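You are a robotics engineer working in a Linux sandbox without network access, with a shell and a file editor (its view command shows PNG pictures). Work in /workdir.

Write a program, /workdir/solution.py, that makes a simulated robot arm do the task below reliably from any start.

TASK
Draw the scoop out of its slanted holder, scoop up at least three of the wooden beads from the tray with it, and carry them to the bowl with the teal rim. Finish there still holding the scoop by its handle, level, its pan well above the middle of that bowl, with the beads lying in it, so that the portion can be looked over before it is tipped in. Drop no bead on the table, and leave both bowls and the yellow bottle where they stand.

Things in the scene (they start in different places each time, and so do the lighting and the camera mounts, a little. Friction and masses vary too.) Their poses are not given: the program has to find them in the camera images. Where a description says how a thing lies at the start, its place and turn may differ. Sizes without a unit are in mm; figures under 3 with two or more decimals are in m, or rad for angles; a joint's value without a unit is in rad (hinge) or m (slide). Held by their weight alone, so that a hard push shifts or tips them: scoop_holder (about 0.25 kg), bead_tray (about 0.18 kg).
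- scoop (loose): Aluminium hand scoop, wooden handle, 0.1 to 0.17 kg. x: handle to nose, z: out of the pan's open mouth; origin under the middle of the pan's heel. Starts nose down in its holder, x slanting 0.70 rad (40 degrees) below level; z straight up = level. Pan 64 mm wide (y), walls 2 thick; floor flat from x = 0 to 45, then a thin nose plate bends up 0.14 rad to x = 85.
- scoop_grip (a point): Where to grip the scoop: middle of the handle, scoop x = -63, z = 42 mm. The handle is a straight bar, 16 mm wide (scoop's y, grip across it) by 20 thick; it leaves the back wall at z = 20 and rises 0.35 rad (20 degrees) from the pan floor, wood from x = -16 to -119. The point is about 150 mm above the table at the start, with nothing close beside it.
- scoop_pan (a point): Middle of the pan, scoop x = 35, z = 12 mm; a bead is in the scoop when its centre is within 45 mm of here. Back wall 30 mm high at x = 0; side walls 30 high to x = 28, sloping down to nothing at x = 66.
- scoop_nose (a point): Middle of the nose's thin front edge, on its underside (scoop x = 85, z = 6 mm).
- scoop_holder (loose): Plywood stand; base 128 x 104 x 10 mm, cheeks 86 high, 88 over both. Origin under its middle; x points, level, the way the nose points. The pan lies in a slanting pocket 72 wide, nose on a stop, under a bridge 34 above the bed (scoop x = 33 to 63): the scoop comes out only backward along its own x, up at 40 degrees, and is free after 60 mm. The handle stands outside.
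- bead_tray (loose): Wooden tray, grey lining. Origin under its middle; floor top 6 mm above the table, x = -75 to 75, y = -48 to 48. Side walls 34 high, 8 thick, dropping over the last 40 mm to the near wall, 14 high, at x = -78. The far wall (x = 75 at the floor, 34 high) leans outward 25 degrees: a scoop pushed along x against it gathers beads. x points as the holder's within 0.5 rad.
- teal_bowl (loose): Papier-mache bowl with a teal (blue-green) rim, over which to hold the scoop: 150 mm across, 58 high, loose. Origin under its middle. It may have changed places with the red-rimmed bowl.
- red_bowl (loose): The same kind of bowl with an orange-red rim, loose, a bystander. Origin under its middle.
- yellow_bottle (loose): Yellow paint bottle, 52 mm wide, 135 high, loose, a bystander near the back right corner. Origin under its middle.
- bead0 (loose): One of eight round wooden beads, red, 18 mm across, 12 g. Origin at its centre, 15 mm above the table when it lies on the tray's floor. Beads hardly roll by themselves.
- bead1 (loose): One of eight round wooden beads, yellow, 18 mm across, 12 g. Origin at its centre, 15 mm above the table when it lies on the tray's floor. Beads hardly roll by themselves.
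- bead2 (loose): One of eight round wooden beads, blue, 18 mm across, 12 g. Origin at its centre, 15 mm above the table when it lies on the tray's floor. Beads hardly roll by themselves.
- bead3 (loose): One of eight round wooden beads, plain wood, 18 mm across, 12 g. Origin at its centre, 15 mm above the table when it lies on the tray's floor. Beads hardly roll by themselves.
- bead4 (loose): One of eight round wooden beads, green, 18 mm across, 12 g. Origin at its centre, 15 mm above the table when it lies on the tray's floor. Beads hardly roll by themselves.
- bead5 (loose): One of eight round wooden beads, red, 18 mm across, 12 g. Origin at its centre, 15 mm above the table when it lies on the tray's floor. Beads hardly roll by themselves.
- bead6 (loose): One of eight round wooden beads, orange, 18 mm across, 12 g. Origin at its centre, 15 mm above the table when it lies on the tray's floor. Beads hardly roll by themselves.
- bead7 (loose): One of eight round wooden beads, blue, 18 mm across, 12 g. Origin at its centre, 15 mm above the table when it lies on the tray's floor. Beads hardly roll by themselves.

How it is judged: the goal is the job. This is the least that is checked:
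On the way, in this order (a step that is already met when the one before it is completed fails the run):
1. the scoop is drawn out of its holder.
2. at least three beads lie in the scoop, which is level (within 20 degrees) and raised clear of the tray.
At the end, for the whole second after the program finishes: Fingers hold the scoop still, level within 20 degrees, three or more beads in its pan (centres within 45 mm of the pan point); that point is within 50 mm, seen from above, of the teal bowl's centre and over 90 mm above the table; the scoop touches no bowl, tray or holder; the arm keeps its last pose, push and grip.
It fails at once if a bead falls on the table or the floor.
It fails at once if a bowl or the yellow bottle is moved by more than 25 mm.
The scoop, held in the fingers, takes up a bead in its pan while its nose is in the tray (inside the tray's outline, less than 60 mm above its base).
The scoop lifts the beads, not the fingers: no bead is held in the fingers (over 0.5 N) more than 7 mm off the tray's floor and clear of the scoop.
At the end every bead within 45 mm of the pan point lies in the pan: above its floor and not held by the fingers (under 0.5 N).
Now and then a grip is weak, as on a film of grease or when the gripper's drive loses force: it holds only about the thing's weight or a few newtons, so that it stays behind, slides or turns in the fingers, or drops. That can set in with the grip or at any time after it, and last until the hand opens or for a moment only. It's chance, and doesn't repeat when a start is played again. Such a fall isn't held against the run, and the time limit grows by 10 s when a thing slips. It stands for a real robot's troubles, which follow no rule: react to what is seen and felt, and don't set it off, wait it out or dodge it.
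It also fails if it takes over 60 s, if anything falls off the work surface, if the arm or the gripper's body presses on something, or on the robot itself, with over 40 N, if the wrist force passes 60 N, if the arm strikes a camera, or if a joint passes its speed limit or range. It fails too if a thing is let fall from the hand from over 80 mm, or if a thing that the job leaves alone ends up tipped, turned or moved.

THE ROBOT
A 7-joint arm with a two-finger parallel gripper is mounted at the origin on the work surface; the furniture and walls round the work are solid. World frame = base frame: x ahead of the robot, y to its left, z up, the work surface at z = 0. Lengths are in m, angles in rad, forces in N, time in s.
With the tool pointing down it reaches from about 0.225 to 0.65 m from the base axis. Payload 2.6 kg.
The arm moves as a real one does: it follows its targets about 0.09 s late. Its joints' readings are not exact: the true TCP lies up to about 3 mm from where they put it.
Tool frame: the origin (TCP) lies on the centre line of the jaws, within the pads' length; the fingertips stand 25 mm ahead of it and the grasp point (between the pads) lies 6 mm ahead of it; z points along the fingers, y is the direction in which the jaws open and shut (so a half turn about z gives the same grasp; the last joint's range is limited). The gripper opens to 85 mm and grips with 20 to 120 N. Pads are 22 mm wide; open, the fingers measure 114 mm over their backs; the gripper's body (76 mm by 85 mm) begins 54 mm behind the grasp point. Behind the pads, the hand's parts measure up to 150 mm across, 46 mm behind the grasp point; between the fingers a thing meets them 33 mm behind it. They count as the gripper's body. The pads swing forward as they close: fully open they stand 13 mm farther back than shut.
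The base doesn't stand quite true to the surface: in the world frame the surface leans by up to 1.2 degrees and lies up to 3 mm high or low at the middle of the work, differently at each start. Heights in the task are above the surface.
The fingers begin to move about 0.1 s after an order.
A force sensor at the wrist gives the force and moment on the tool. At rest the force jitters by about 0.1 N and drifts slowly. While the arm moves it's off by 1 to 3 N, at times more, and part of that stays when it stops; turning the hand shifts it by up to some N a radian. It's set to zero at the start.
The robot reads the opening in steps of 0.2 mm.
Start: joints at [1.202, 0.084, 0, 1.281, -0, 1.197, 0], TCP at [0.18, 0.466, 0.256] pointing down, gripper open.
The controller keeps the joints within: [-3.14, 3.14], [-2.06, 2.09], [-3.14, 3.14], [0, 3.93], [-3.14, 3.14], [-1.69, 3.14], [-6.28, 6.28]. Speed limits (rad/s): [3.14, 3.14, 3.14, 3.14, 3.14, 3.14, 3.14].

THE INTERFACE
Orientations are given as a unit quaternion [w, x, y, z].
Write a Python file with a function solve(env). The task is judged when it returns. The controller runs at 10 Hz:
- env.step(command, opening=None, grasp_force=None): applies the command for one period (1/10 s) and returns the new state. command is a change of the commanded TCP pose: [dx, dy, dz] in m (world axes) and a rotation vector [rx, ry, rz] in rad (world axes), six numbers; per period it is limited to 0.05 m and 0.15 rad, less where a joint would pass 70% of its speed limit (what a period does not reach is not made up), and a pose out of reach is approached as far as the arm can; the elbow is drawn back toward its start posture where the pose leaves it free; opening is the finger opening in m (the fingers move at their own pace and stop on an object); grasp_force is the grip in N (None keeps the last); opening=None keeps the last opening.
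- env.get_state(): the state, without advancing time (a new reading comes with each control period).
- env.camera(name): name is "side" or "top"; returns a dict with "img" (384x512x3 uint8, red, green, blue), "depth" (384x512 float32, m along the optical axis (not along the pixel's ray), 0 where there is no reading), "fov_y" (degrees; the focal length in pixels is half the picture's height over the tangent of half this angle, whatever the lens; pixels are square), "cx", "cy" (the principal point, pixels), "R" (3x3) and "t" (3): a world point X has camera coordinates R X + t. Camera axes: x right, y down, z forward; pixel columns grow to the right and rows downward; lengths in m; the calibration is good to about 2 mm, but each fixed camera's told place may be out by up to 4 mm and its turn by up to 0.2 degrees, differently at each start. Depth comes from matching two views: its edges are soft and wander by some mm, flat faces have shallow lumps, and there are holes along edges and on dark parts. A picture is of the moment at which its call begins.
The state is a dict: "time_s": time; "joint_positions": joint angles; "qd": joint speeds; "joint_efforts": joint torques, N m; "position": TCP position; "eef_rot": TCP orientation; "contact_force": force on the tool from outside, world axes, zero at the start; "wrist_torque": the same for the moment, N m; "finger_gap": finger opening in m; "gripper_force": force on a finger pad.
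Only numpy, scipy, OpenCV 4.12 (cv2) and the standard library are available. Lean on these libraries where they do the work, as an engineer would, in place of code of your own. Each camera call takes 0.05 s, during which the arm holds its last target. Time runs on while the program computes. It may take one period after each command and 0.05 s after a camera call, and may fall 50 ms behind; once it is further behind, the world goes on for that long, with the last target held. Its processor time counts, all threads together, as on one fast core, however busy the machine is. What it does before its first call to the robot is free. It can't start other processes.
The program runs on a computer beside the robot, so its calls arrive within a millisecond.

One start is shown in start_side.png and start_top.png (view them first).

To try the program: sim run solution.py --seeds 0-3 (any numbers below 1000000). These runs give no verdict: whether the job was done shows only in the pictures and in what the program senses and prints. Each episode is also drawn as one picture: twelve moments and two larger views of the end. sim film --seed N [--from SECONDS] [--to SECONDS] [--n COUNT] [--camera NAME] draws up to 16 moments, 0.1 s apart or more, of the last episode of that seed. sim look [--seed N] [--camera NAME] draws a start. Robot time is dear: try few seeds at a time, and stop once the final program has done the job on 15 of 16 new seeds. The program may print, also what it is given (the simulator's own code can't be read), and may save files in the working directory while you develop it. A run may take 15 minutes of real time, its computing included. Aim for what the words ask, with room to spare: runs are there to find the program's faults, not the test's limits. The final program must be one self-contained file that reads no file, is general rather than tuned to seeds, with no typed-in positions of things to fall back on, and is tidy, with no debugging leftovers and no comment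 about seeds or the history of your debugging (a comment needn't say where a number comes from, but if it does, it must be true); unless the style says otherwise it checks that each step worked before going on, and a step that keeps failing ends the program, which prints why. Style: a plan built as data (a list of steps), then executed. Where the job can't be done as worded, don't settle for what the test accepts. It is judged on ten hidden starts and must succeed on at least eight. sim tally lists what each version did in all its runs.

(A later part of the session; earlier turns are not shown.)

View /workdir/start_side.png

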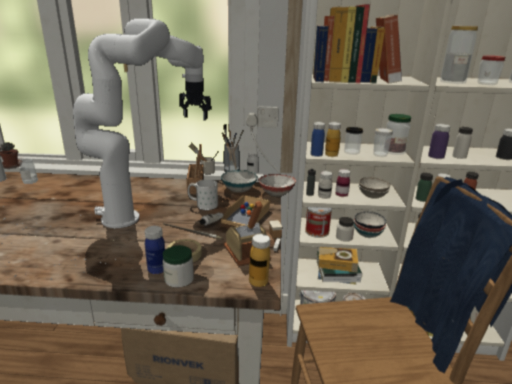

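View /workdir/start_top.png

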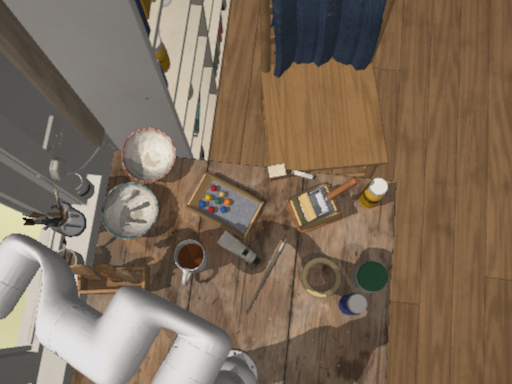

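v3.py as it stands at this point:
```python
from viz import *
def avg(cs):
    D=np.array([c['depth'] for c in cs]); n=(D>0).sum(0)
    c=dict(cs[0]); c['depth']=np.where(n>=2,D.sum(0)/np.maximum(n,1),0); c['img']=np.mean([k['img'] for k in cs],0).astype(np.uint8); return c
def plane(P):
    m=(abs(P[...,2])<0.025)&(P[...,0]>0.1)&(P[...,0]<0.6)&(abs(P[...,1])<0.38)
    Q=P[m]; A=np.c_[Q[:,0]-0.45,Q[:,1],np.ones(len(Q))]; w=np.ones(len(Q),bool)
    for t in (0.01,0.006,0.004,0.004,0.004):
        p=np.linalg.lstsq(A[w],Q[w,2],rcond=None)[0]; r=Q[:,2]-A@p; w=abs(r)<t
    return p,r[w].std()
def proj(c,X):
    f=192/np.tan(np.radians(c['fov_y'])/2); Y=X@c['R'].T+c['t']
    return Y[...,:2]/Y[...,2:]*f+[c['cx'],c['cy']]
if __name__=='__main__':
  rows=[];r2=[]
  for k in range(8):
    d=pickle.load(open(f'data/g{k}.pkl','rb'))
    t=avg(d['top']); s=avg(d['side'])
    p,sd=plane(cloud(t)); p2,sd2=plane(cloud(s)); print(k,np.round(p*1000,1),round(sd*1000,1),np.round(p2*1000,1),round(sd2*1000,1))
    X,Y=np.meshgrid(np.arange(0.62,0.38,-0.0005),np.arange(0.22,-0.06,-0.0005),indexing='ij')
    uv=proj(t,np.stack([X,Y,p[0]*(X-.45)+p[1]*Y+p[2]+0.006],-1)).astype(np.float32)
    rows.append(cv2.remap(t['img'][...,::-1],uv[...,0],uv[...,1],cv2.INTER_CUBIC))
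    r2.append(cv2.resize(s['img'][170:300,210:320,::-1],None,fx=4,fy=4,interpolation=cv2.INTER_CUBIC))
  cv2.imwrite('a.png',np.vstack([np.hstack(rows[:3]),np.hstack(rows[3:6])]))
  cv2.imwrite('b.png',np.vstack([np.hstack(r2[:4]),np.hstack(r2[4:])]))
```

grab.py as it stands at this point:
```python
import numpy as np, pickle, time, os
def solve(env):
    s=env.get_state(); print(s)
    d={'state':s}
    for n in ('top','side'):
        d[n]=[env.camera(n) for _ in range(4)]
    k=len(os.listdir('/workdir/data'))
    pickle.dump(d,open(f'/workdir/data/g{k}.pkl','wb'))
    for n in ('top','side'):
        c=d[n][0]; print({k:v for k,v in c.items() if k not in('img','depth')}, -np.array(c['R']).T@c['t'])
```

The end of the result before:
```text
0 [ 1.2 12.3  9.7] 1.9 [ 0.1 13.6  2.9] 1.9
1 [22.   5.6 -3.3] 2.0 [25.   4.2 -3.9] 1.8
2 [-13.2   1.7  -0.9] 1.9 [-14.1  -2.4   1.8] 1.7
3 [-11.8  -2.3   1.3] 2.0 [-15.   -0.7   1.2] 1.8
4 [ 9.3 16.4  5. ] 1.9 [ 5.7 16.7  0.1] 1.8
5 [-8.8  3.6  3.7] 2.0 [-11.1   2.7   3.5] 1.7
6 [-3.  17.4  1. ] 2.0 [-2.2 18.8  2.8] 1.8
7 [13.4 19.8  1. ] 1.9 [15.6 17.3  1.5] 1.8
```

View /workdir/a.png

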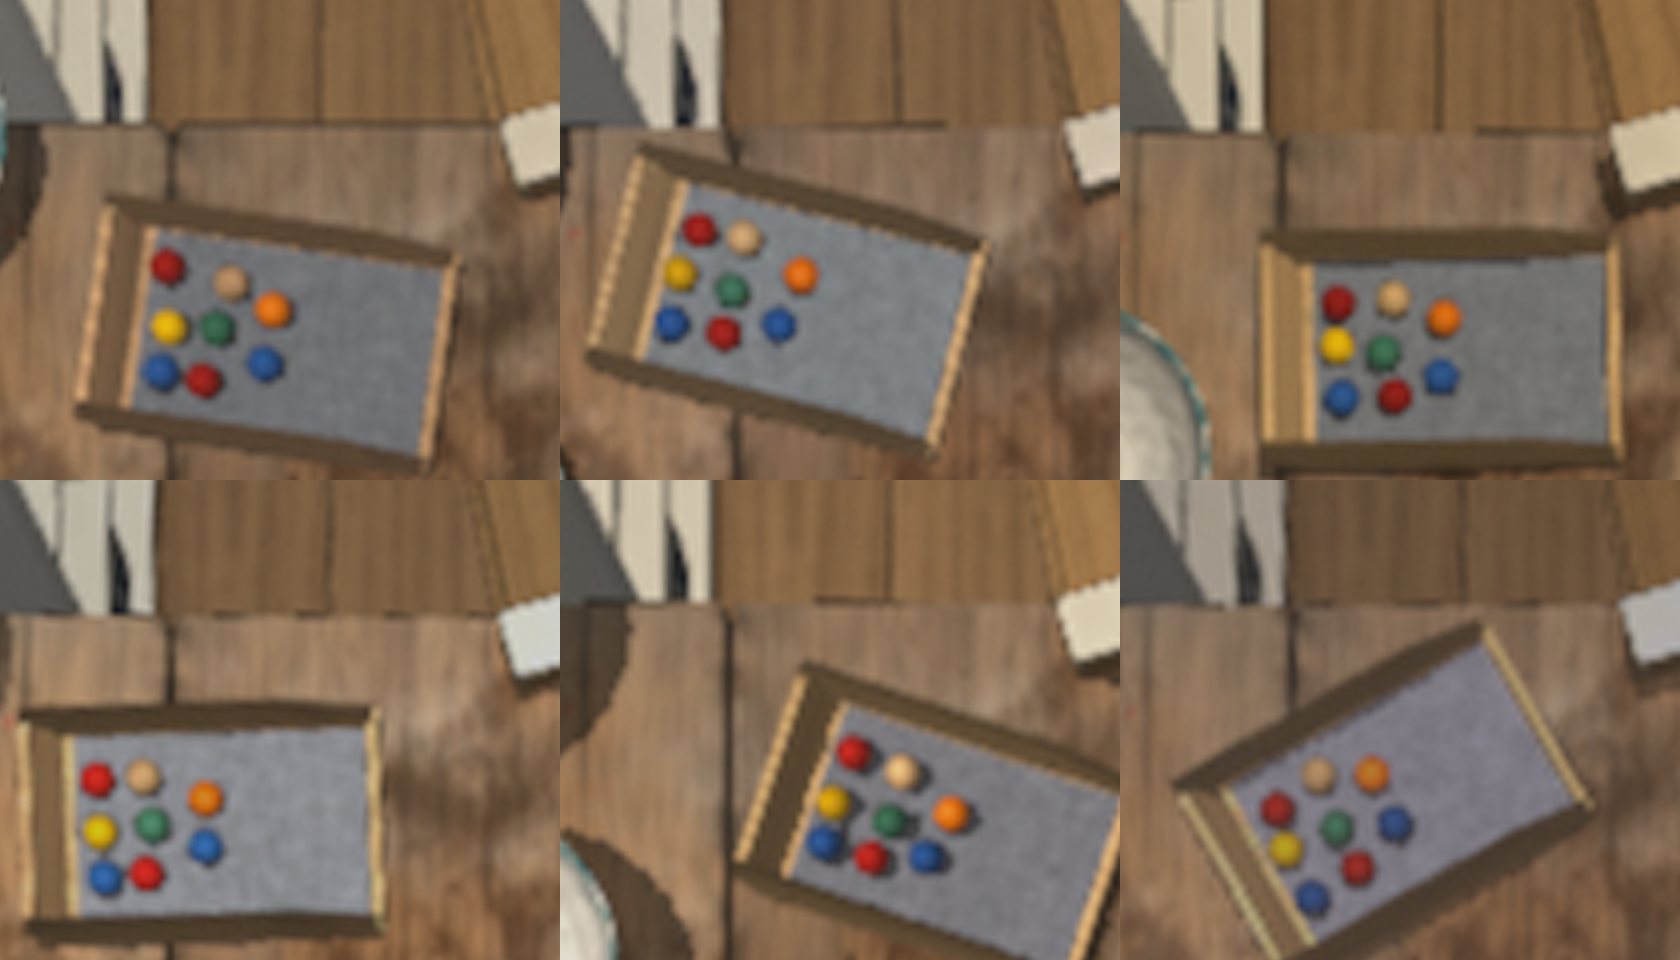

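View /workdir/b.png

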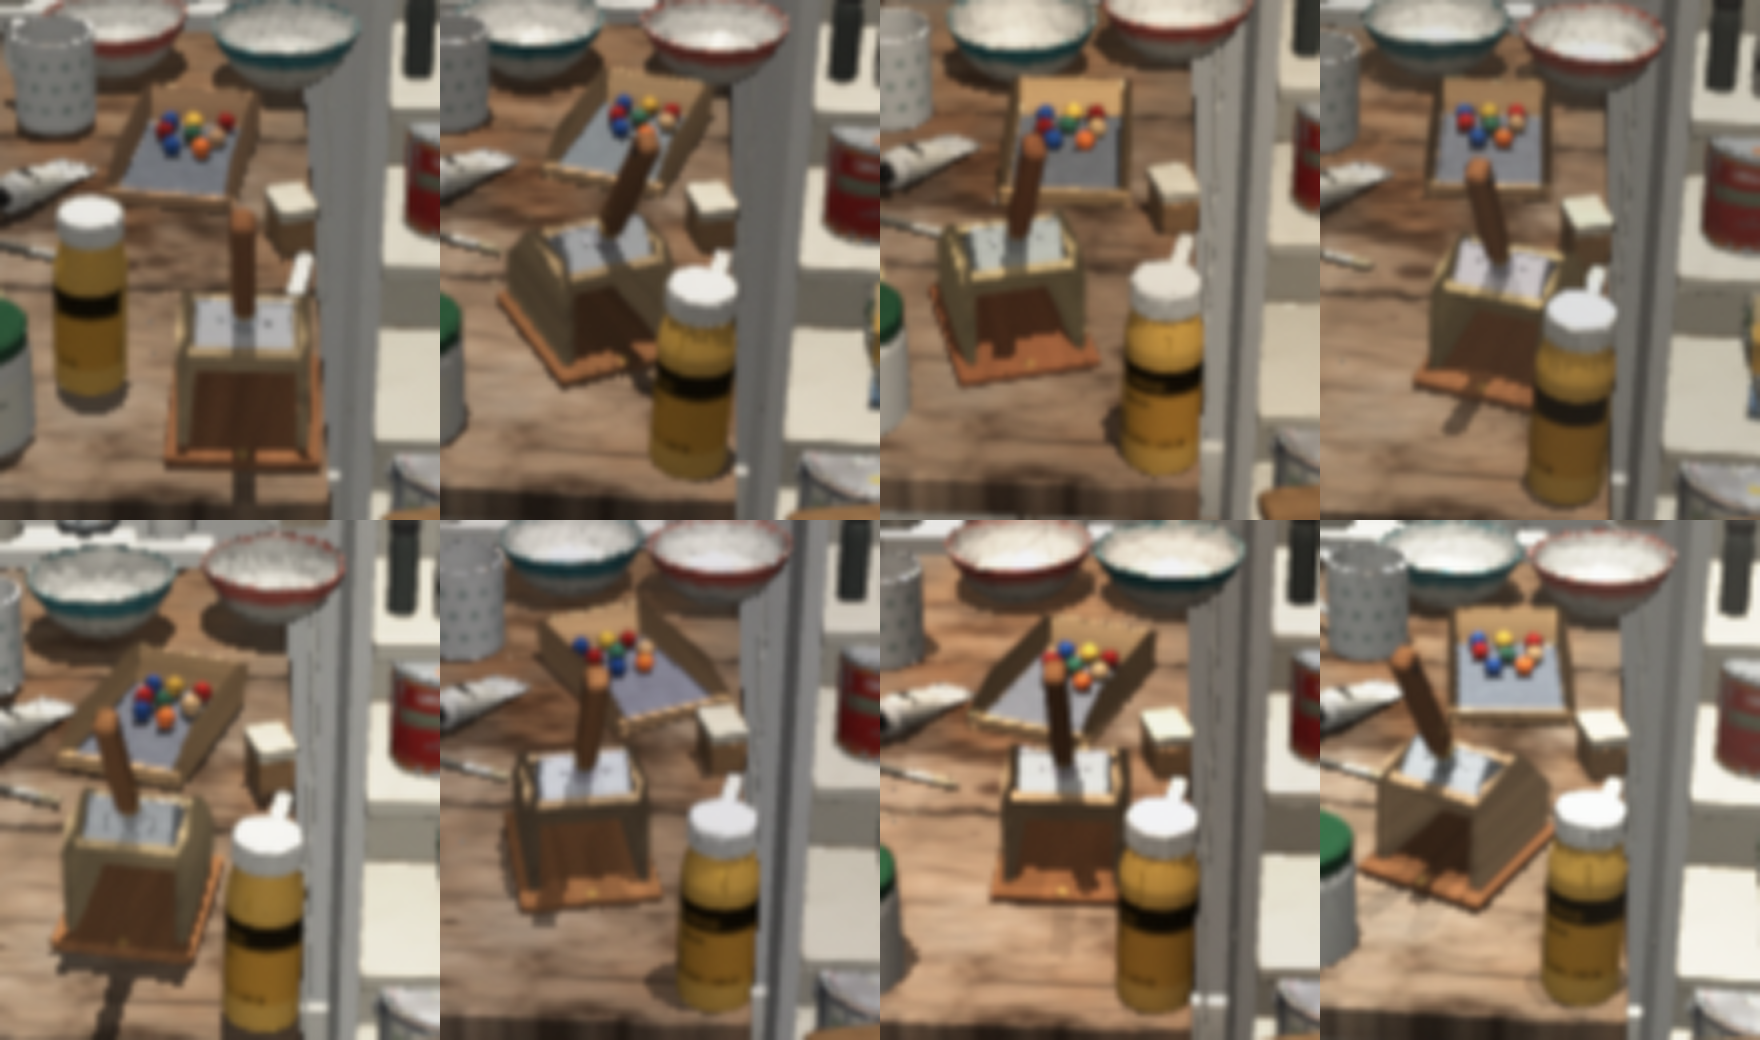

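```bash
cd /workdir; cat > v4.py <<'E'
from v3 import *
out=[]
for k in (0,2):
    d=pickle.load(open(f'data/g{k}.pkl','rb'))
    H=np.full((250,300),-1.)
    for n in('top','side'):
        c=avg(d[n]);P=cloud(c)[c['depth']>0]
        i=((0.9-P[:,0])/0.004).astype(int); j=((0.6-P[:,1])/0.004).astype(int); m=(i>=0)&(i<250)&(j>=0)&(j<300)&(P[:,2]<0.7)
        np.maximum.at(H,(i[m],j[m]),P[m,2])
    im=cv2.applyColorMap(np.clip(H/0.3*255,0,255).astype(np.uint8),cv2.COLORMAP_TURBO); im[H<-0.03]=0
    im=cv2.resize(im,None,fx=3,fy=3,interpolation=cv2.INTER_NEAREST)
    for x in np.arange(0,0.9,0.1): cv2.putText(im,f'{x:.1f}',(0,int((0.9-x)*750)),0,0.5,(255,255,255)); cv2.line(im,(0,int((0.9-x)*750)),(900,int((0.9-x)*750)),(90,90,90))
    for y in np.arange(-.5,0.6,0.1): cv2.putText(im,f'{y:.1f}',(int((0.6-y)*750),15),0,0.5,(255,255,255)); cv2.line(im,(int((0.6-y)*750),0),(int((0.6-y)*750),750),(90,90,90))
    out.append(im)
cv2.imwrite('a.png',np.hstack(out))
# colour classes
rows=[]
for k in range(8):
    d=pickle.load(open(f'data/g{k}.pkl','rb')); c=avg(d['top']); im=c['img'][130:280,110:420].astype(float)
    r=np.log((im[...,0]+8)/(im[...,2]+8)); g=np.log((im[...,0]+8)/(im[...,1]+8))
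    rows.append(cv2.resize(np.hstack([cv2.applyColorMap(np.clip((r+.4)/1.6*255,0,255).astype(np.uint8),cv2.COLORMAP_TURBO),cv2.applyColorMap(np.clip((g+.2)/.8*255,0,255).astype(np.uint8),cv2.COLORMAP_TURBO)]),None,fx=1.5,fy=1.5))
cv2.imwrite('b.png',np.vstack([np.hstack(rows[i:i+2]) for i in (0,2,4,6)]))
E
python3 v4.py
```

View /workdir/a.png

View /workdir/b.png

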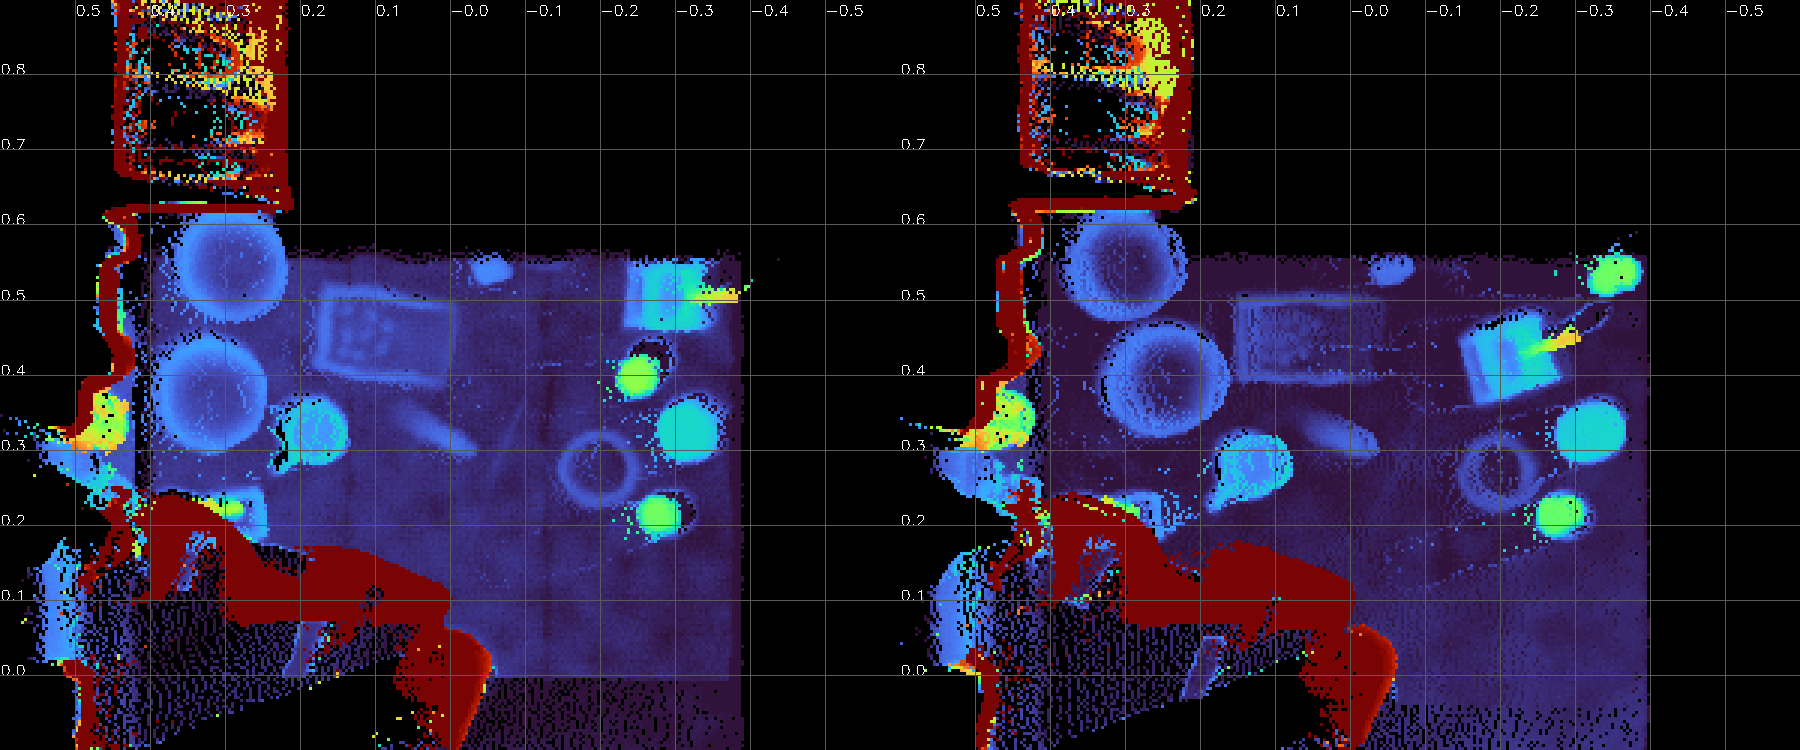

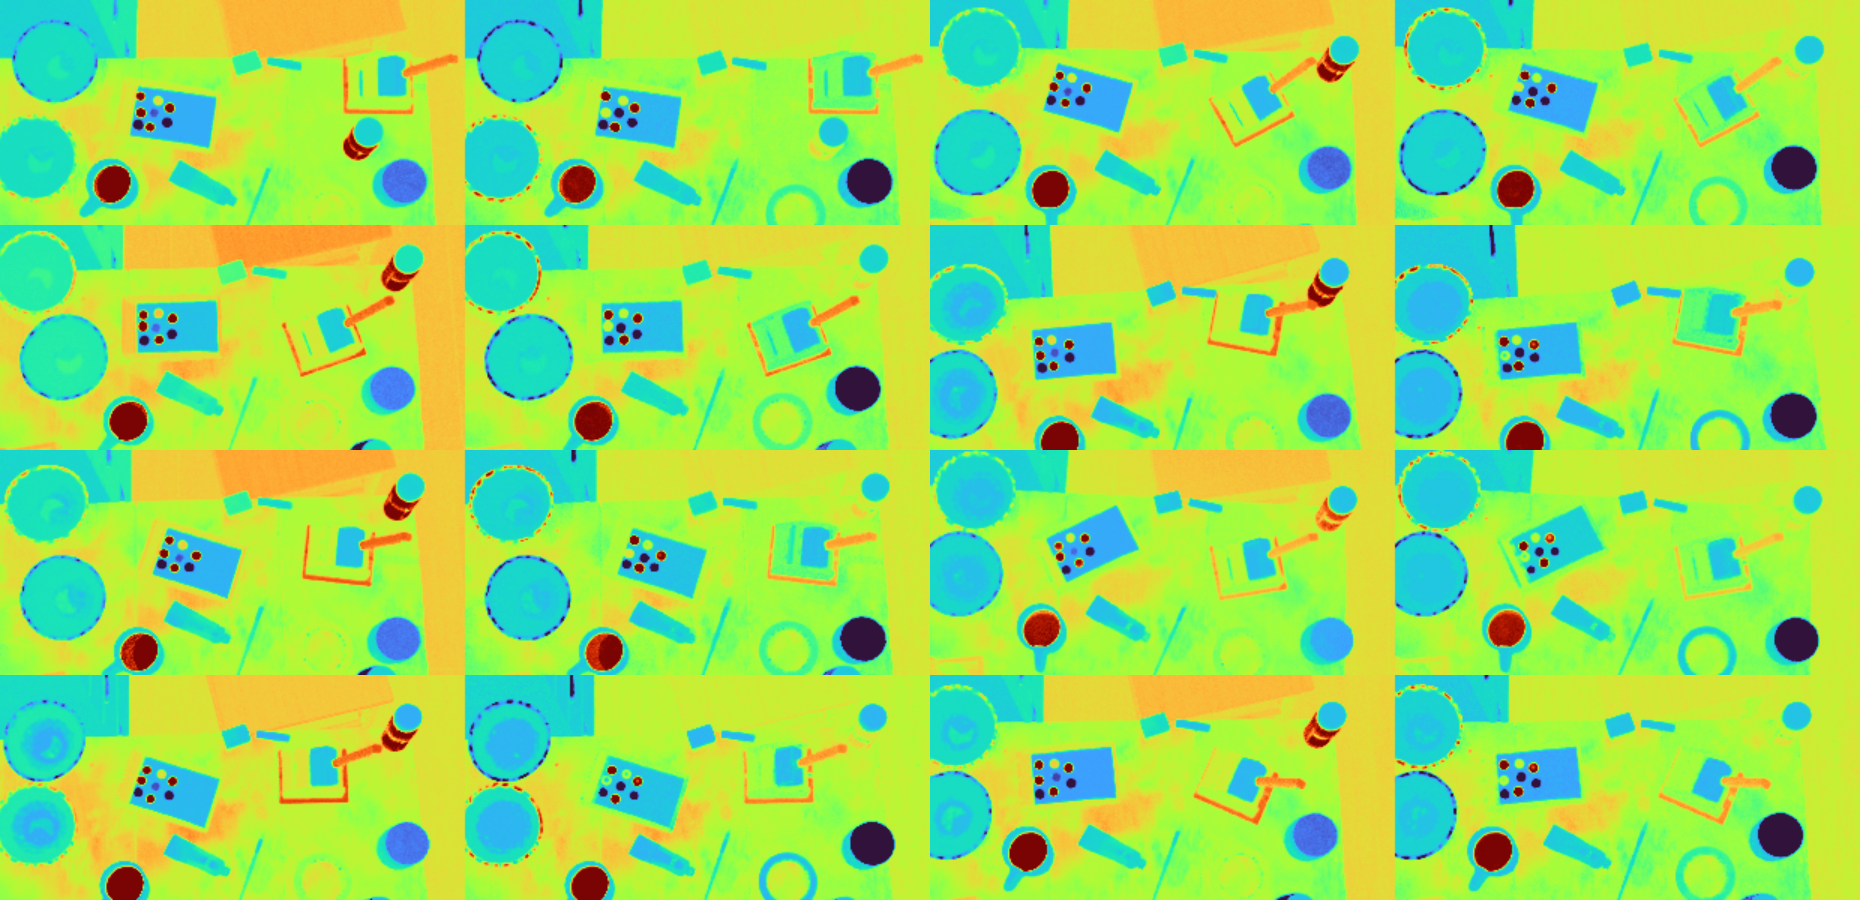

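```bash
cd /workdir; cat > p_head.py <<'E'
"""Draw the scoop from its holder, scoop beads from the tray and hold them over the teal bowl.

Poses are 4x4 matrices in the robot's base frame; lengths are in m and angles in rad.
"""
from dataclasses import dataclass

import cv2
import numpy as np
from scipy import ndimage, optimize
from scipy.spatial.transform import Rotation

cv2.setNumThreads(1)
MM = 1e-3
DEG = np.pi / 180

# The scoop, in its own frame.
GRIP = np.array([-63, 0, 42]) * MM
PAN = np.array([35, 0, 12]) * MM
NOSE = np.array([85, 0, 6]) * MM
HANDLE_RISE = 0.35
HANDLE_WIDTH = 16 * MM
HOLDER_PITCH = 0.70
HOLDER_GRIP_HEIGHT = 150 * MM

# The tray, in its own frame, and the other things on the table.
FLOOR_Z = 6 * MM
FAR_WALL_X = 75 * MM
FAR_WALL_LEAN = 25 * DEG
BEAD_RADIUS = 9 * MM
BOWL_RADIUS = 75 * MM
BOWL_HEIGHT = 58 * MM


class Failure(Exception):
    """A step did not have the effect it should have."""


# ---------------------------------------------------------------- geometry

def pose(position=(0, 0, 0), yaw=0.0, pitch=0.0, roll=0.0):
    """A pose from a position and turns about z, y and x; positive pitch is nose down."""
    T = np.eye(4)
    T[:3, :3] = Rotation.from_euler("ZYX", [yaw, pitch, roll]).as_matrix()
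    T[:3, 3] = position
    return T


def inv(T):
    return np.linalg.inv(T)


def apply(T, points):
    return np.asarray(points) @ T[:3, :3].T + T[:3, 3]


def pinned(point, position, yaw=0.0, pitch=0.0, roll=0.0):
    """The pose with the given turns that puts a body's `point` at `position`."""
    return pose(position, yaw, pitch, roll) @ pose(-np.asarray(point))


def angles(T):
    """Yaw, pitch and roll of a pose."""
    return Rotation.from_matrix(T[:3, :3]).as_euler("ZYX")


def turn_between(A, B):
    """The rotation vector, in world axes, that turns pose A into pose B."""
    return Rotation.from_matrix(B[:3, :3] @ A[:3, :3].T).as_rotvec()


def grid(*axes):
    return np.stack(np.meshgrid(*axes, indexing="ij"), -1).reshape(-1, len(axes))

E
cat > p_vis.py <<'E'

# ---------------------------------------------------------------- cameras

HANDLE = pose(GRIP, pitch=HANDLE_RISE)
HANDLE_CORNERS = apply(HANDLE, grid([-59, 50], [-8, 8], [-9, 9]) * MM)
PAN_CORNERS = np.array([(x, y, z) for y in (-32, 32)
                        for x, z in ((-1, 0), (-1, 30), (28, 30), (45, 0), (85, 6.5))]) * MM
HANDLE_POINTS = apply(HANDLE, grid(np.linspace(-54, 46, 14), [-3, 3], [0]) * MM)
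PAN_POINTS = np.vstack([grid(np.linspace(6, 78, 7), np.linspace(-26, 26, 4), [3]),
                        grid([0], np.linspace(-26, 26, 4), [8, 22])]) * MM


class View:
    """A few frames of one camera, averaged, with maps of what each pixel is made of."""

    def __init__(self, env, name, frames, shift=(0, 0, 0)):
        shots = [env.camera(name) for _ in range(frames)]
        first = shots[0]
        self.R = np.asarray(first["R"])
        self.origin = -self.R.T @ np.asarray(first["t"]) + shift
        self.centre = np.array([first["cx"], first["cy"]])
        self.focal = first["img"].shape[0] / 2 / np.tan(first["fov_y"] * DEG / 2)
        depths = np.array([s["depth"] for s in shots])
        self.depth = depths.sum(0) / np.maximum((depths > 0).sum(0), 1)
        self.rgb = np.mean([s["img"] for s in shots], 0, dtype=np.float32)
        # Ratios of the colour channels do not change with shading or shadow.
        log = np.log(self.rgb + 8)
        self.chroma = log[..., :1] - log[..., 1:]

    def balance(self, table_chroma):
        """Tell the materials apart by how their colour differs from the table's."""
        red_green, red_blue = np.moveaxis(self.chroma - table_chroma, -1, 0)
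        self.tint = np.dstack([red_green, red_blue])
        self.grey = np.clip(-red_blue / 0.40, 0, 1)
        self.wood = np.clip(np.minimum(red_green / 0.20, red_blue / 0.25), 0, 1)

    def project(self, points):
        """Pixel coordinates and depths of world points."""
        local = (points - self.origin) @ self.R.T
        return local[..., :2] / local[..., 2:] * self.focal + self.centre, local[..., 2]

    def rays(self, pixels):
        """World directions, of unit depth, through the given pixels."""
        flat = (pixels - self.centre) / self.focal
        return np.concatenate([flat, np.ones_like(flat[..., :1])], -1) @ self.R

    def cloud(self):
        """The world point of every pixel; NaN where there is no depth."""
        pixels = np.moveaxis(np.indices(self.depth.shape)[::-1], 0, -1)
        depth = np.where(self.depth > 0, self.depth, np.nan)
        return self.origin + self.rays(pixels) * depth[..., None]

    def on_plane(self, pixels, frame, height):
        """Where the pixels' rays meet the plane z = height of `frame`, in that frame."""
        origin = apply(inv(frame), self.origin)
        rays = self.rays(pixels) @ frame[:3, :3]
        return origin + rays * ((height - origin[2]) / rays[..., 2:])


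def sample(image, pixels, order=1):
    return ndimage.map_coordinates(image, [pixels[..., 1], pixels[..., 0]], order=order)


def blobs(mask, least):
    """The connected parts of a mask that have at least `least` pixels."""
    count, labels, stats, _ = cv2.connectedComponentsWithStats(mask.astype(np.uint8))
    return [labels == i for i in range(1, count) if stats[i, cv2.CC_STAT_AREA] >= least]


def pixels_of(mask):
    return np.argwhere(mask)[:, ::-1].astype(float)


def in_reach(points):
    radius = np.hypot(points[..., 0], points[..., 1])
    return (points[..., 0] > 0.1) & (radius > 0.2) & (radius < 0.75)


def fit_table(view):
    """The table's slopes along x and y, its height at their middle, that middle, and its colour."""
    cloud = view.cloud()
    near = in_reach(cloud) & (np.abs(cloud[..., 2]) < 0.025)
    points, chroma = cloud[near], view.chroma[near]
    design = np.c_[points[:, :2], np.ones(len(points))]
    inliers = np.ones(len(points), bool)
    for tolerance in (0.010, 0.006, 0.004, 0.004, 0.004):
        plane = np.linalg.lstsq(design[inliers], points[inliers, 2], rcond=None)[0]
        inliers = np.abs(points[:, 2] - design @ plane) < tolerance
    return plane, points[inliers].mean(0), np.median(chroma[inliers], 0)


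@dataclass
class Edges:
    """Points on a model's outline in one view, and the material that lies inside it."""
    view: View
    material: np.ndarray
    points: np.ndarray
    outward: np.ndarray


def along_edges(view, material, T, segments, inside):
    """Edge points every 3 mm along model segments; `inside` is a model point on the inner side."""
    points, outward = [], []
    middle = view.project(apply(T, inside))[0]
    for a, b in segments:
        pa, pb = view.project(apply(T, [a, b]))[0]
        length = np.linalg.norm(pb - pa)
        if length < 2:
            continue
        normal = np.array([pb[1] - pa[1], pa[0] - pb[0]]) / length
        count = int(length)
        points.append(np.linspace(a, b, count + 2)[1:-1])
        outward.append(np.tile(normal * np.sign(normal @ (pa - middle)), (count, 1)))
    return Edges(view, material, np.vstack(points), np.vstack(outward))


def silhouette(view, material, T, corners):
    """The outline of a convex part, less the stretches that something nearer hides."""
    pixels = view.project(apply(T, corners))[0]
    hull = corners[cv2.convexHull(pixels.astype(np.float32), returnPoints=False).ravel()]
    edges = along_edges(view, material, T, zip(hull, np.roll(hull, 1, 0)), corners.mean(0))
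    pixels, depth = view.project(apply(T, edges.points))
    seen = sample(view.depth, pixels, order=0)
    clear = (seen == 0) | (seen > depth - 0.018)
    return Edges(view, material, edges.points[clear], edges.outward[clear])


def fit_edges(outlines, place, spread):
    """Fit pose parameters so that the model's outlines lie on the material borders in the images.

    place(p, view) is the model's pose, outlines(p) lists its Edges, and `spread` is how far each
    parameter is expected to be from zero. Returns the parameters and the share of edges matched.
    """
    p = np.zeros(len(spread))
    for reach in (4.0, 2.5, 1.5):
        offsets = np.arange(-reach, reach + 0.01, 0.125)
        matches, total = [], 0
        for e in outlines(p):
            pixels = e.view.project(apply(place(p, e.view), e.points))[0]
            line = pixels[:, None] + offsets[:, None] * e.outward[:, None]
            step = e.outward[:, None] * 0.9
            drop = sample(e.material, line - step) - sample(e.material, line + step)
            peak = drop.max(1, keepdims=True)
            crest = np.maximum(drop - 0.7 * peak, 0) + 1e-9
            border = pixels + e.outward * (crest @ offsets / crest.sum(1))[:, None]
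            good = peak[:, 0] > 0.3
            matches.append((e.view, e.points[good], e.outward[good], border[good]))
            total += len(pixels)

        def residuals(q):
            gaps = [((view.project(apply(place(q, view), points))[0] - border) * outward).sum(1)
                    for view, points, outward, border in matches]
            return np.concatenate(gaps + [0.5 * q / spread])

        fit = optimize.least_squares(residuals, p, loss="cauchy", f_scale=0.6, x_scale=spread,
                                     max_nfev=12)
        p = fit.x
    return p, (np.abs(fit.fun[:-len(p)]) < 0.8).sum() / max(total, 1)


def scoop_outlines(views, place):
    return lambda p: [silhouette(view, material, place(p, view), corners) for view in views
                      for material, corners in ((view.wood, HANDLE_CORNERS),
                                                (view.grey, PAN_CORNERS))]


def scoop_support(views, poses):
    """For each pose, how well depth and colour bear out a scoop there; 1 is a perfect match."""
    score = np.zeros(len(poses))
    for view in views:
        for material, points, radius in ((view.wood, HANDLE_POINTS, 0.010),
                                         (view.grey, PAN_POINTS, 0.002)):
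            world = points @ poses[:, :3, :3].transpose(0, 2, 1) + poses[:, None, :3, 3]
            pixels, depth = view.project(world)
            seen = sample(view.depth, pixels, order=0)
            colour = sample(material, pixels, order=0)
            behind = np.where(seen > 0, seen - depth + radius, 0)
            support = colour * np.exp(-(behind / 0.025) ** 2)
            against = (1 - colour) * (behind > -0.012)
            score += (support - 0.5 * against).mean(1)
    return score / (2 * len(views))


class Scene:
    """What the two cameras tell about the table and the things on it."""

    def __init__(self, env):
        self.env = env
        self.top, self.side = views = [View(env, name, 3) for name in ("top", "side")]
        planes, middles, self.table_chroma = zip(*map(fit_table, views))
        middle = np.r_[middles[0][:2], 1]
        heights = np.array(planes) @ middle
        # The surface is known to be near z = 0, which counts as a third measurement.
        height = heights.sum() / 3
        slope = np.mean(planes, 0)
        self.table = pose((*middle[:2], height), pitch=-slope[0], roll=slope[1])
        self.shifts = np.array([(0, 0, height - h) for h in heights])
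        for view, shift, chroma in zip(views, self.shifts, self.table_chroma):
            view.origin += shift
            view.balance(chroma)

    @property
    def views(self):
        return [self.top, self.side]

    def look(self, frames=1):
        self.top, self.side = [View(self.env, name, frames, shift)
                               for name, shift in zip(("top", "side"), self.shifts)]
        for view, chroma in zip(self.views, self.table_chroma):
            view.balance(chroma)

    def table_cloud(self):
        """The top camera's points in the table's frame, and which of them the arm can reach."""
        cloud = self.top.cloud()
        return apply(inv(self.table), cloud), in_reach(cloud)

    def find_scoop_in_holder(self):
        cloud, reachable = self.table_cloud()
        raised = reachable & (np.abs(cloud[..., 2] - HOLDER_GRIP_HEIGHT) < 0.045)
        handles = blobs(raised & (self.top.wood > 0.5), 12)
        if not handles:
            raise Failure("no scoop handle stands at the holder's height")

        def in_holder(x, y, yaw):
            return self.table @ pinned(GRIP, (x, y, HOLDER_GRIP_HEIGHT), yaw, HOLDER_PITCH)

        def best(candidates):
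            poses = np.array([in_holder(0, 0, yaw) for yaw in np.unique(candidates[:, 2])])
            poses = poses[np.unique(candidates[:, 2], return_inverse=True)[1]]
            poses[:, :3, 3] += candidates[:, :2] @ self.table[:3, :2].T
            score = scoop_support(self.views, poses)
            return candidates[score.argmax()], score.max()

        def around(xy, step, yaws):
            steps = np.arange(-2, 3) * step
            return grid(xy[0] + steps, xy[1] + steps, yaws)

        guess, _ = best(np.vstack([around(np.median(cloud[h], 0), 0.007, np.arange(0, 360, 12) * DEG)
                                   for h in handles]))
        guess, support = best(around(guess, 0.003, guess[2] + np.arange(-12, 13, 3) * DEG))

        def place(p, view):
            offset = (p[3], p[4], 0) if view is self.side else (0, 0, 0)
            return pose(offset) @ in_holder(*(guess + p[:3]))

        p, matched = fit_edges(scoop_outlines(self.views, place), place,
                               np.array([0.01, 0.01, 0.2, 0.006, 0.006]))
        self.dbg = (support, matched, p, place)
        return place(p, self.top)

    def find_tray(self):
        cloud, reachable = self.table_cloud()
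        height = cloud[..., 2]
        lining = reachable & (self.top.grey > 0.7) & (np.abs(height - FLOOR_Z) < 0.012)
        candidates = []
        for blob in blobs(lining, 400):
            flat = self.top.on_plane(pixels_of(blob), self.table, FLOOR_Z)[:, :2]
            centre, size, turn = cv2.minAreaRect(flat.astype(np.float32))
            yaw = (turn + (90 if size[1] > size[0] else 0)) * DEG
            candidates.append((np.hypot(max(size) - 0.145, min(size) - 0.088), centre, yaw))
        if not candidates or min(candidates)[0] > 0.03:
            raise Failure("the tray's grey lining is not in sight")
        _, centre, yaw = min(candidates)

        def far_wall_height(turn):
            local = apply(inv(pose((*centre, 0), turn)), cloud)
            return np.mean(height[(np.abs(local[..., 0] - 0.085) < 0.008)
                                  & (np.abs(local[..., 1]) < 0.04)])

        yaw = max((yaw, yaw + np.pi), key=far_wall_height)

        def place(p, _view=None):
            return self.table @ pose((centre[0] + p[0], centre[1] + p[1], 0), yaw + p[2])

        def outlines(p):
            # A wall that the camera looks over hides the lining's border: its top edge shows.
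            eye = apply(inv(place(p)), self.top.origin) / MM
            near_z = 14 if eye[0] < -75 else 6
            segments = [((-75, -40, near_z), (-75, 40, near_z)), ((71, -40, 6), (71, 40, 6))]
            for y in (-48, 48):
                z = 34 if eye[1] / y > 1 else 6
                segments.append(((-35, y, z), (65, y, z)))
            return [along_edges(self.top, self.top.grey, place(p), np.array(segments) * MM,
                                np.zeros(3))]

        p, matched = fit_edges(outlines, place, np.array([0.01, 0.01, 0.1]))
        self.dbg = (matched, p, outlines(p))
        return place(p)

    def find_teal_bowl(self):
        """The middle of the teal bowl, at the table's height."""
        cloud, reachable = self.table_cloud()
        pale = reachable & (self.top.grey > 0.5) & (cloud[..., 2] < BOWL_HEIGHT + 0.02)
        rim = pale & (cloud[..., 2] > 0.025)
        teal = rim & (self.top.tint[..., 0] < -0.36) & (self.top.tint[..., 1] < -0.5)
        points = self.top.on_plane(pixels_of(teal), self.table, BOWL_HEIGHT)[:, :2]
        if len(points) < 20:
            raise Failure("no teal rim is in sight")
        # Every teal pixel votes for the centres a rim's radius away from it.
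        cell, turns = 0.004, np.arange(0, 360, 3) * DEG
        ring = (BOWL_RADIUS - 0.002) * np.c_[np.cos(turns), np.sin(turns)]
        votes = (points[:, None] + ring).reshape(-1, 2)
        count, xs, ys = np.histogram2d(*votes.T, bins=np.arange(-1, 1, cell))
        i, j = np.unravel_index(ndimage.gaussian_filter(count, 1).argmax(), count.shape)
        centre = np.array([xs[i], ys[j]]) + cell / 2
        offsets = points - centre
        offsets = offsets[np.abs(np.linalg.norm(offsets, axis=1) - BOWL_RADIUS) < 0.008]
        sectors = np.unique(np.arctan2(offsets[:, 1], offsets[:, 0]) // (30 * DEG))
        self.dbg = (len(points), len(offsets), len(sectors))
        if len(sectors) < 7:
            raise Failure("the teal pixels do not form a bowl's rim")
        return apply(self.table, (*centre, 0))
E
cat > t1.py <<'E'
import pickle,time,sys
exec(open('p_head.py').read()+open('p_vis.py').read())
class Fake:
    def __init__(s,d): s.d=d; s.i={'top':0,'side':0}
    def camera(s,n): s.i[n]+=1; return s.d[n][(s.i[n]-1)%len(s.d[n])]
def crop(view,X,edges,half=36,k=6):
    c=np.round(view.project(X)[0]).astype(int); x0,y0=c-half
    im=cv2.resize(np.ascontiguousarray(view.rgb[y0:y0+2*half,x0:x0+2*half,::-1]).astype(np.uint8),None,fx=k,fy=k,interpolation=cv2.INTER_CUBIC)
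    for P in edges:
        for u in view.project(P)[0]: cv2.circle(im,tuple(np.round((u-[x0,y0]+.5)*k-.5).astype(int)),1,(0,255,0),-1)
    return im
if __name__=='__main__':
  rows=[];prof=[]
  np.set_printoptions(precision=4,suppress=True,linewidth=200)
  for k in range(8):
    t=time.process_time()
    s=Scene(Fake(pickle.load(open(f'data/g{k}.pkl','rb')))); t1=time.process_time()
    T=s.find_scoop_in_holder(); sup,m,p,place=s.dbg; t2=time.process_time()
    print(k,'scoop',apply(T,GRIP),angles(T)/DEG,round(sup,2),round(m,2),p)
    E=scoop_outlines(s.views,place)(p)
    ims=[crop(v,apply(T,[-.03,0,.02]),[apply(place(p,v),e.points) for e in E if e.view is v]) for v in s.views]
    Y=s.find_tray(); print('  tray',Y[:3,3],angles(Y)/DEG,s.dbg[:2]); t3=time.process_time()
    ims.append(crop(s.top,Y[:3,3],[apply(Y,e.points) for e in s.dbg[2]]))
    g=grid(np.arange(-110,110,.25),np.arange(-70,70,.25),[6])*MM
    uv=s.top.project(apply(Y,g))[0]; prof.append(np.stack([sample(s.top.rgb[...,c],uv) for c in (2,1,0)],-1).reshape(880,560,3))
    print('  bowl',s.find_teal_bowl(),s.dbg,np.diff([t,t1,t2,t3,time.process_time()]),s.table_chroma)
    rows.append(np.vstack(ims))
  cv2.imwrite('a.png',np.hstack(rows[:4])); cv2.imwrite('b.png',np.hstack(rows[4:])); cv2.imwrite('c.png',np.mean(prof,0).transpose(1,0,2))
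E
OMP_NUM_THREADS=1 python3 t1.py
```

View /workdir/a.png

View /workdir/c.png

```text
0 scoop [ 0.5044 -0.35    0.1496] [89.7839 39.3209 -0.0549] 0.54 0.65 [ 0.0028 -0.0007  0.1016 -0.0023  0.0001]
  tray [0.448  0.0791 0.0054] [82.0402 -0.7846  0.0643] (np.float64(0.9541984732824428), array([-0.0016,  0.0028,  0.0257]))
Traceback (most recent call last):
  File "/workdir/t1.py", line 26, in <module>
    print('  bowl',s.find_teal_bowl(),s.dbg,np.diff([t,t1,t2,t3,time.process_time()]),s.table_chroma)
                   ~~~~~~~~~~~~~~~~^^
  File "<string>", line 384, in find_teal_bowl
Failure: the teal pixels do not form a bowl's rim
```

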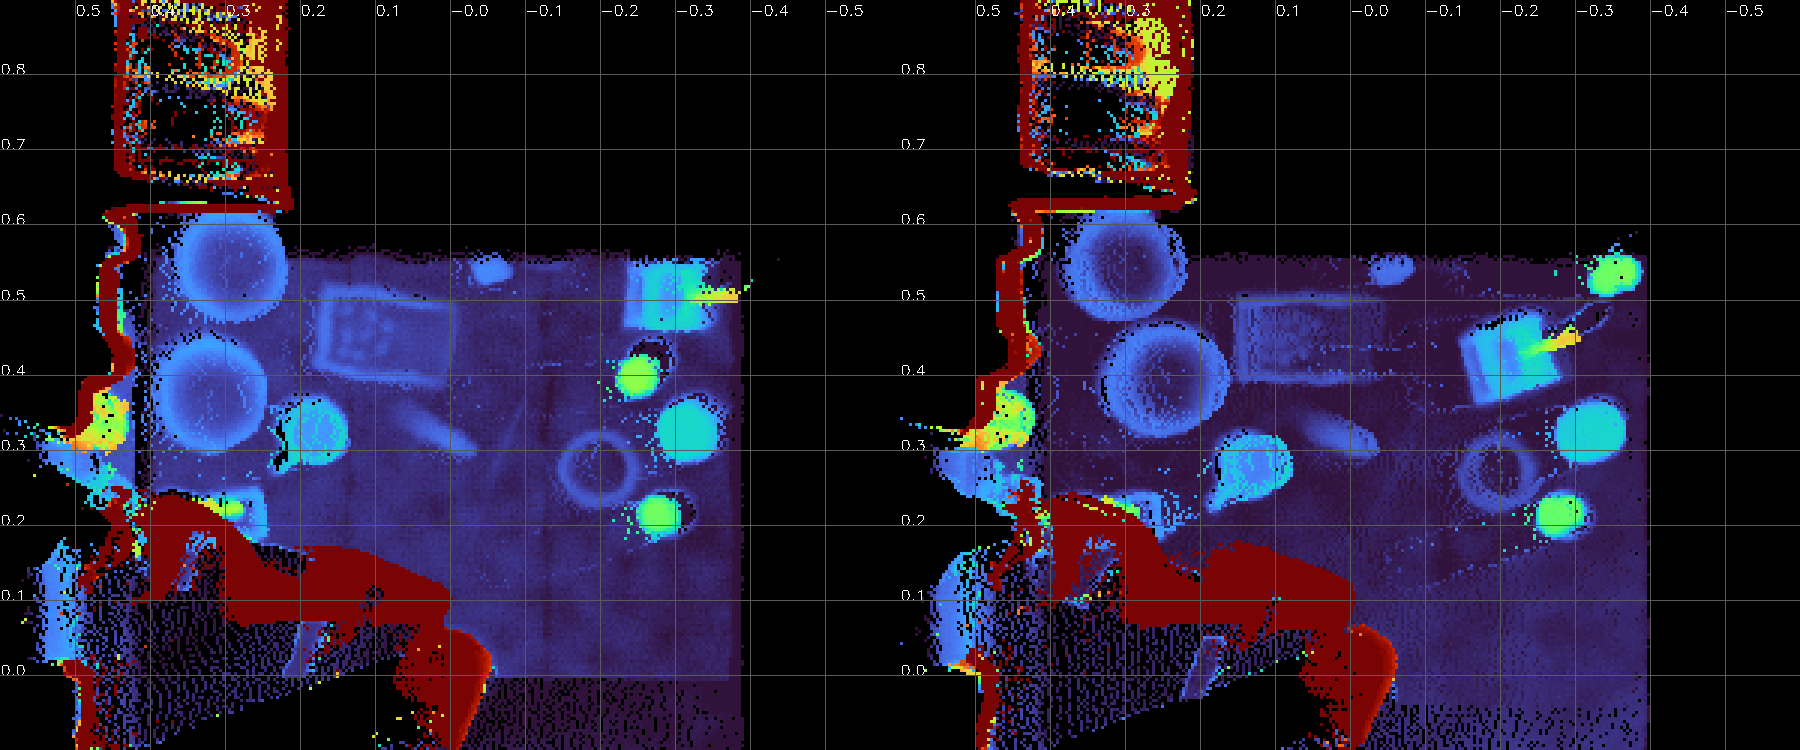

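```text
The path /workdir/c.png does not exist. Please provide a valid path.
```

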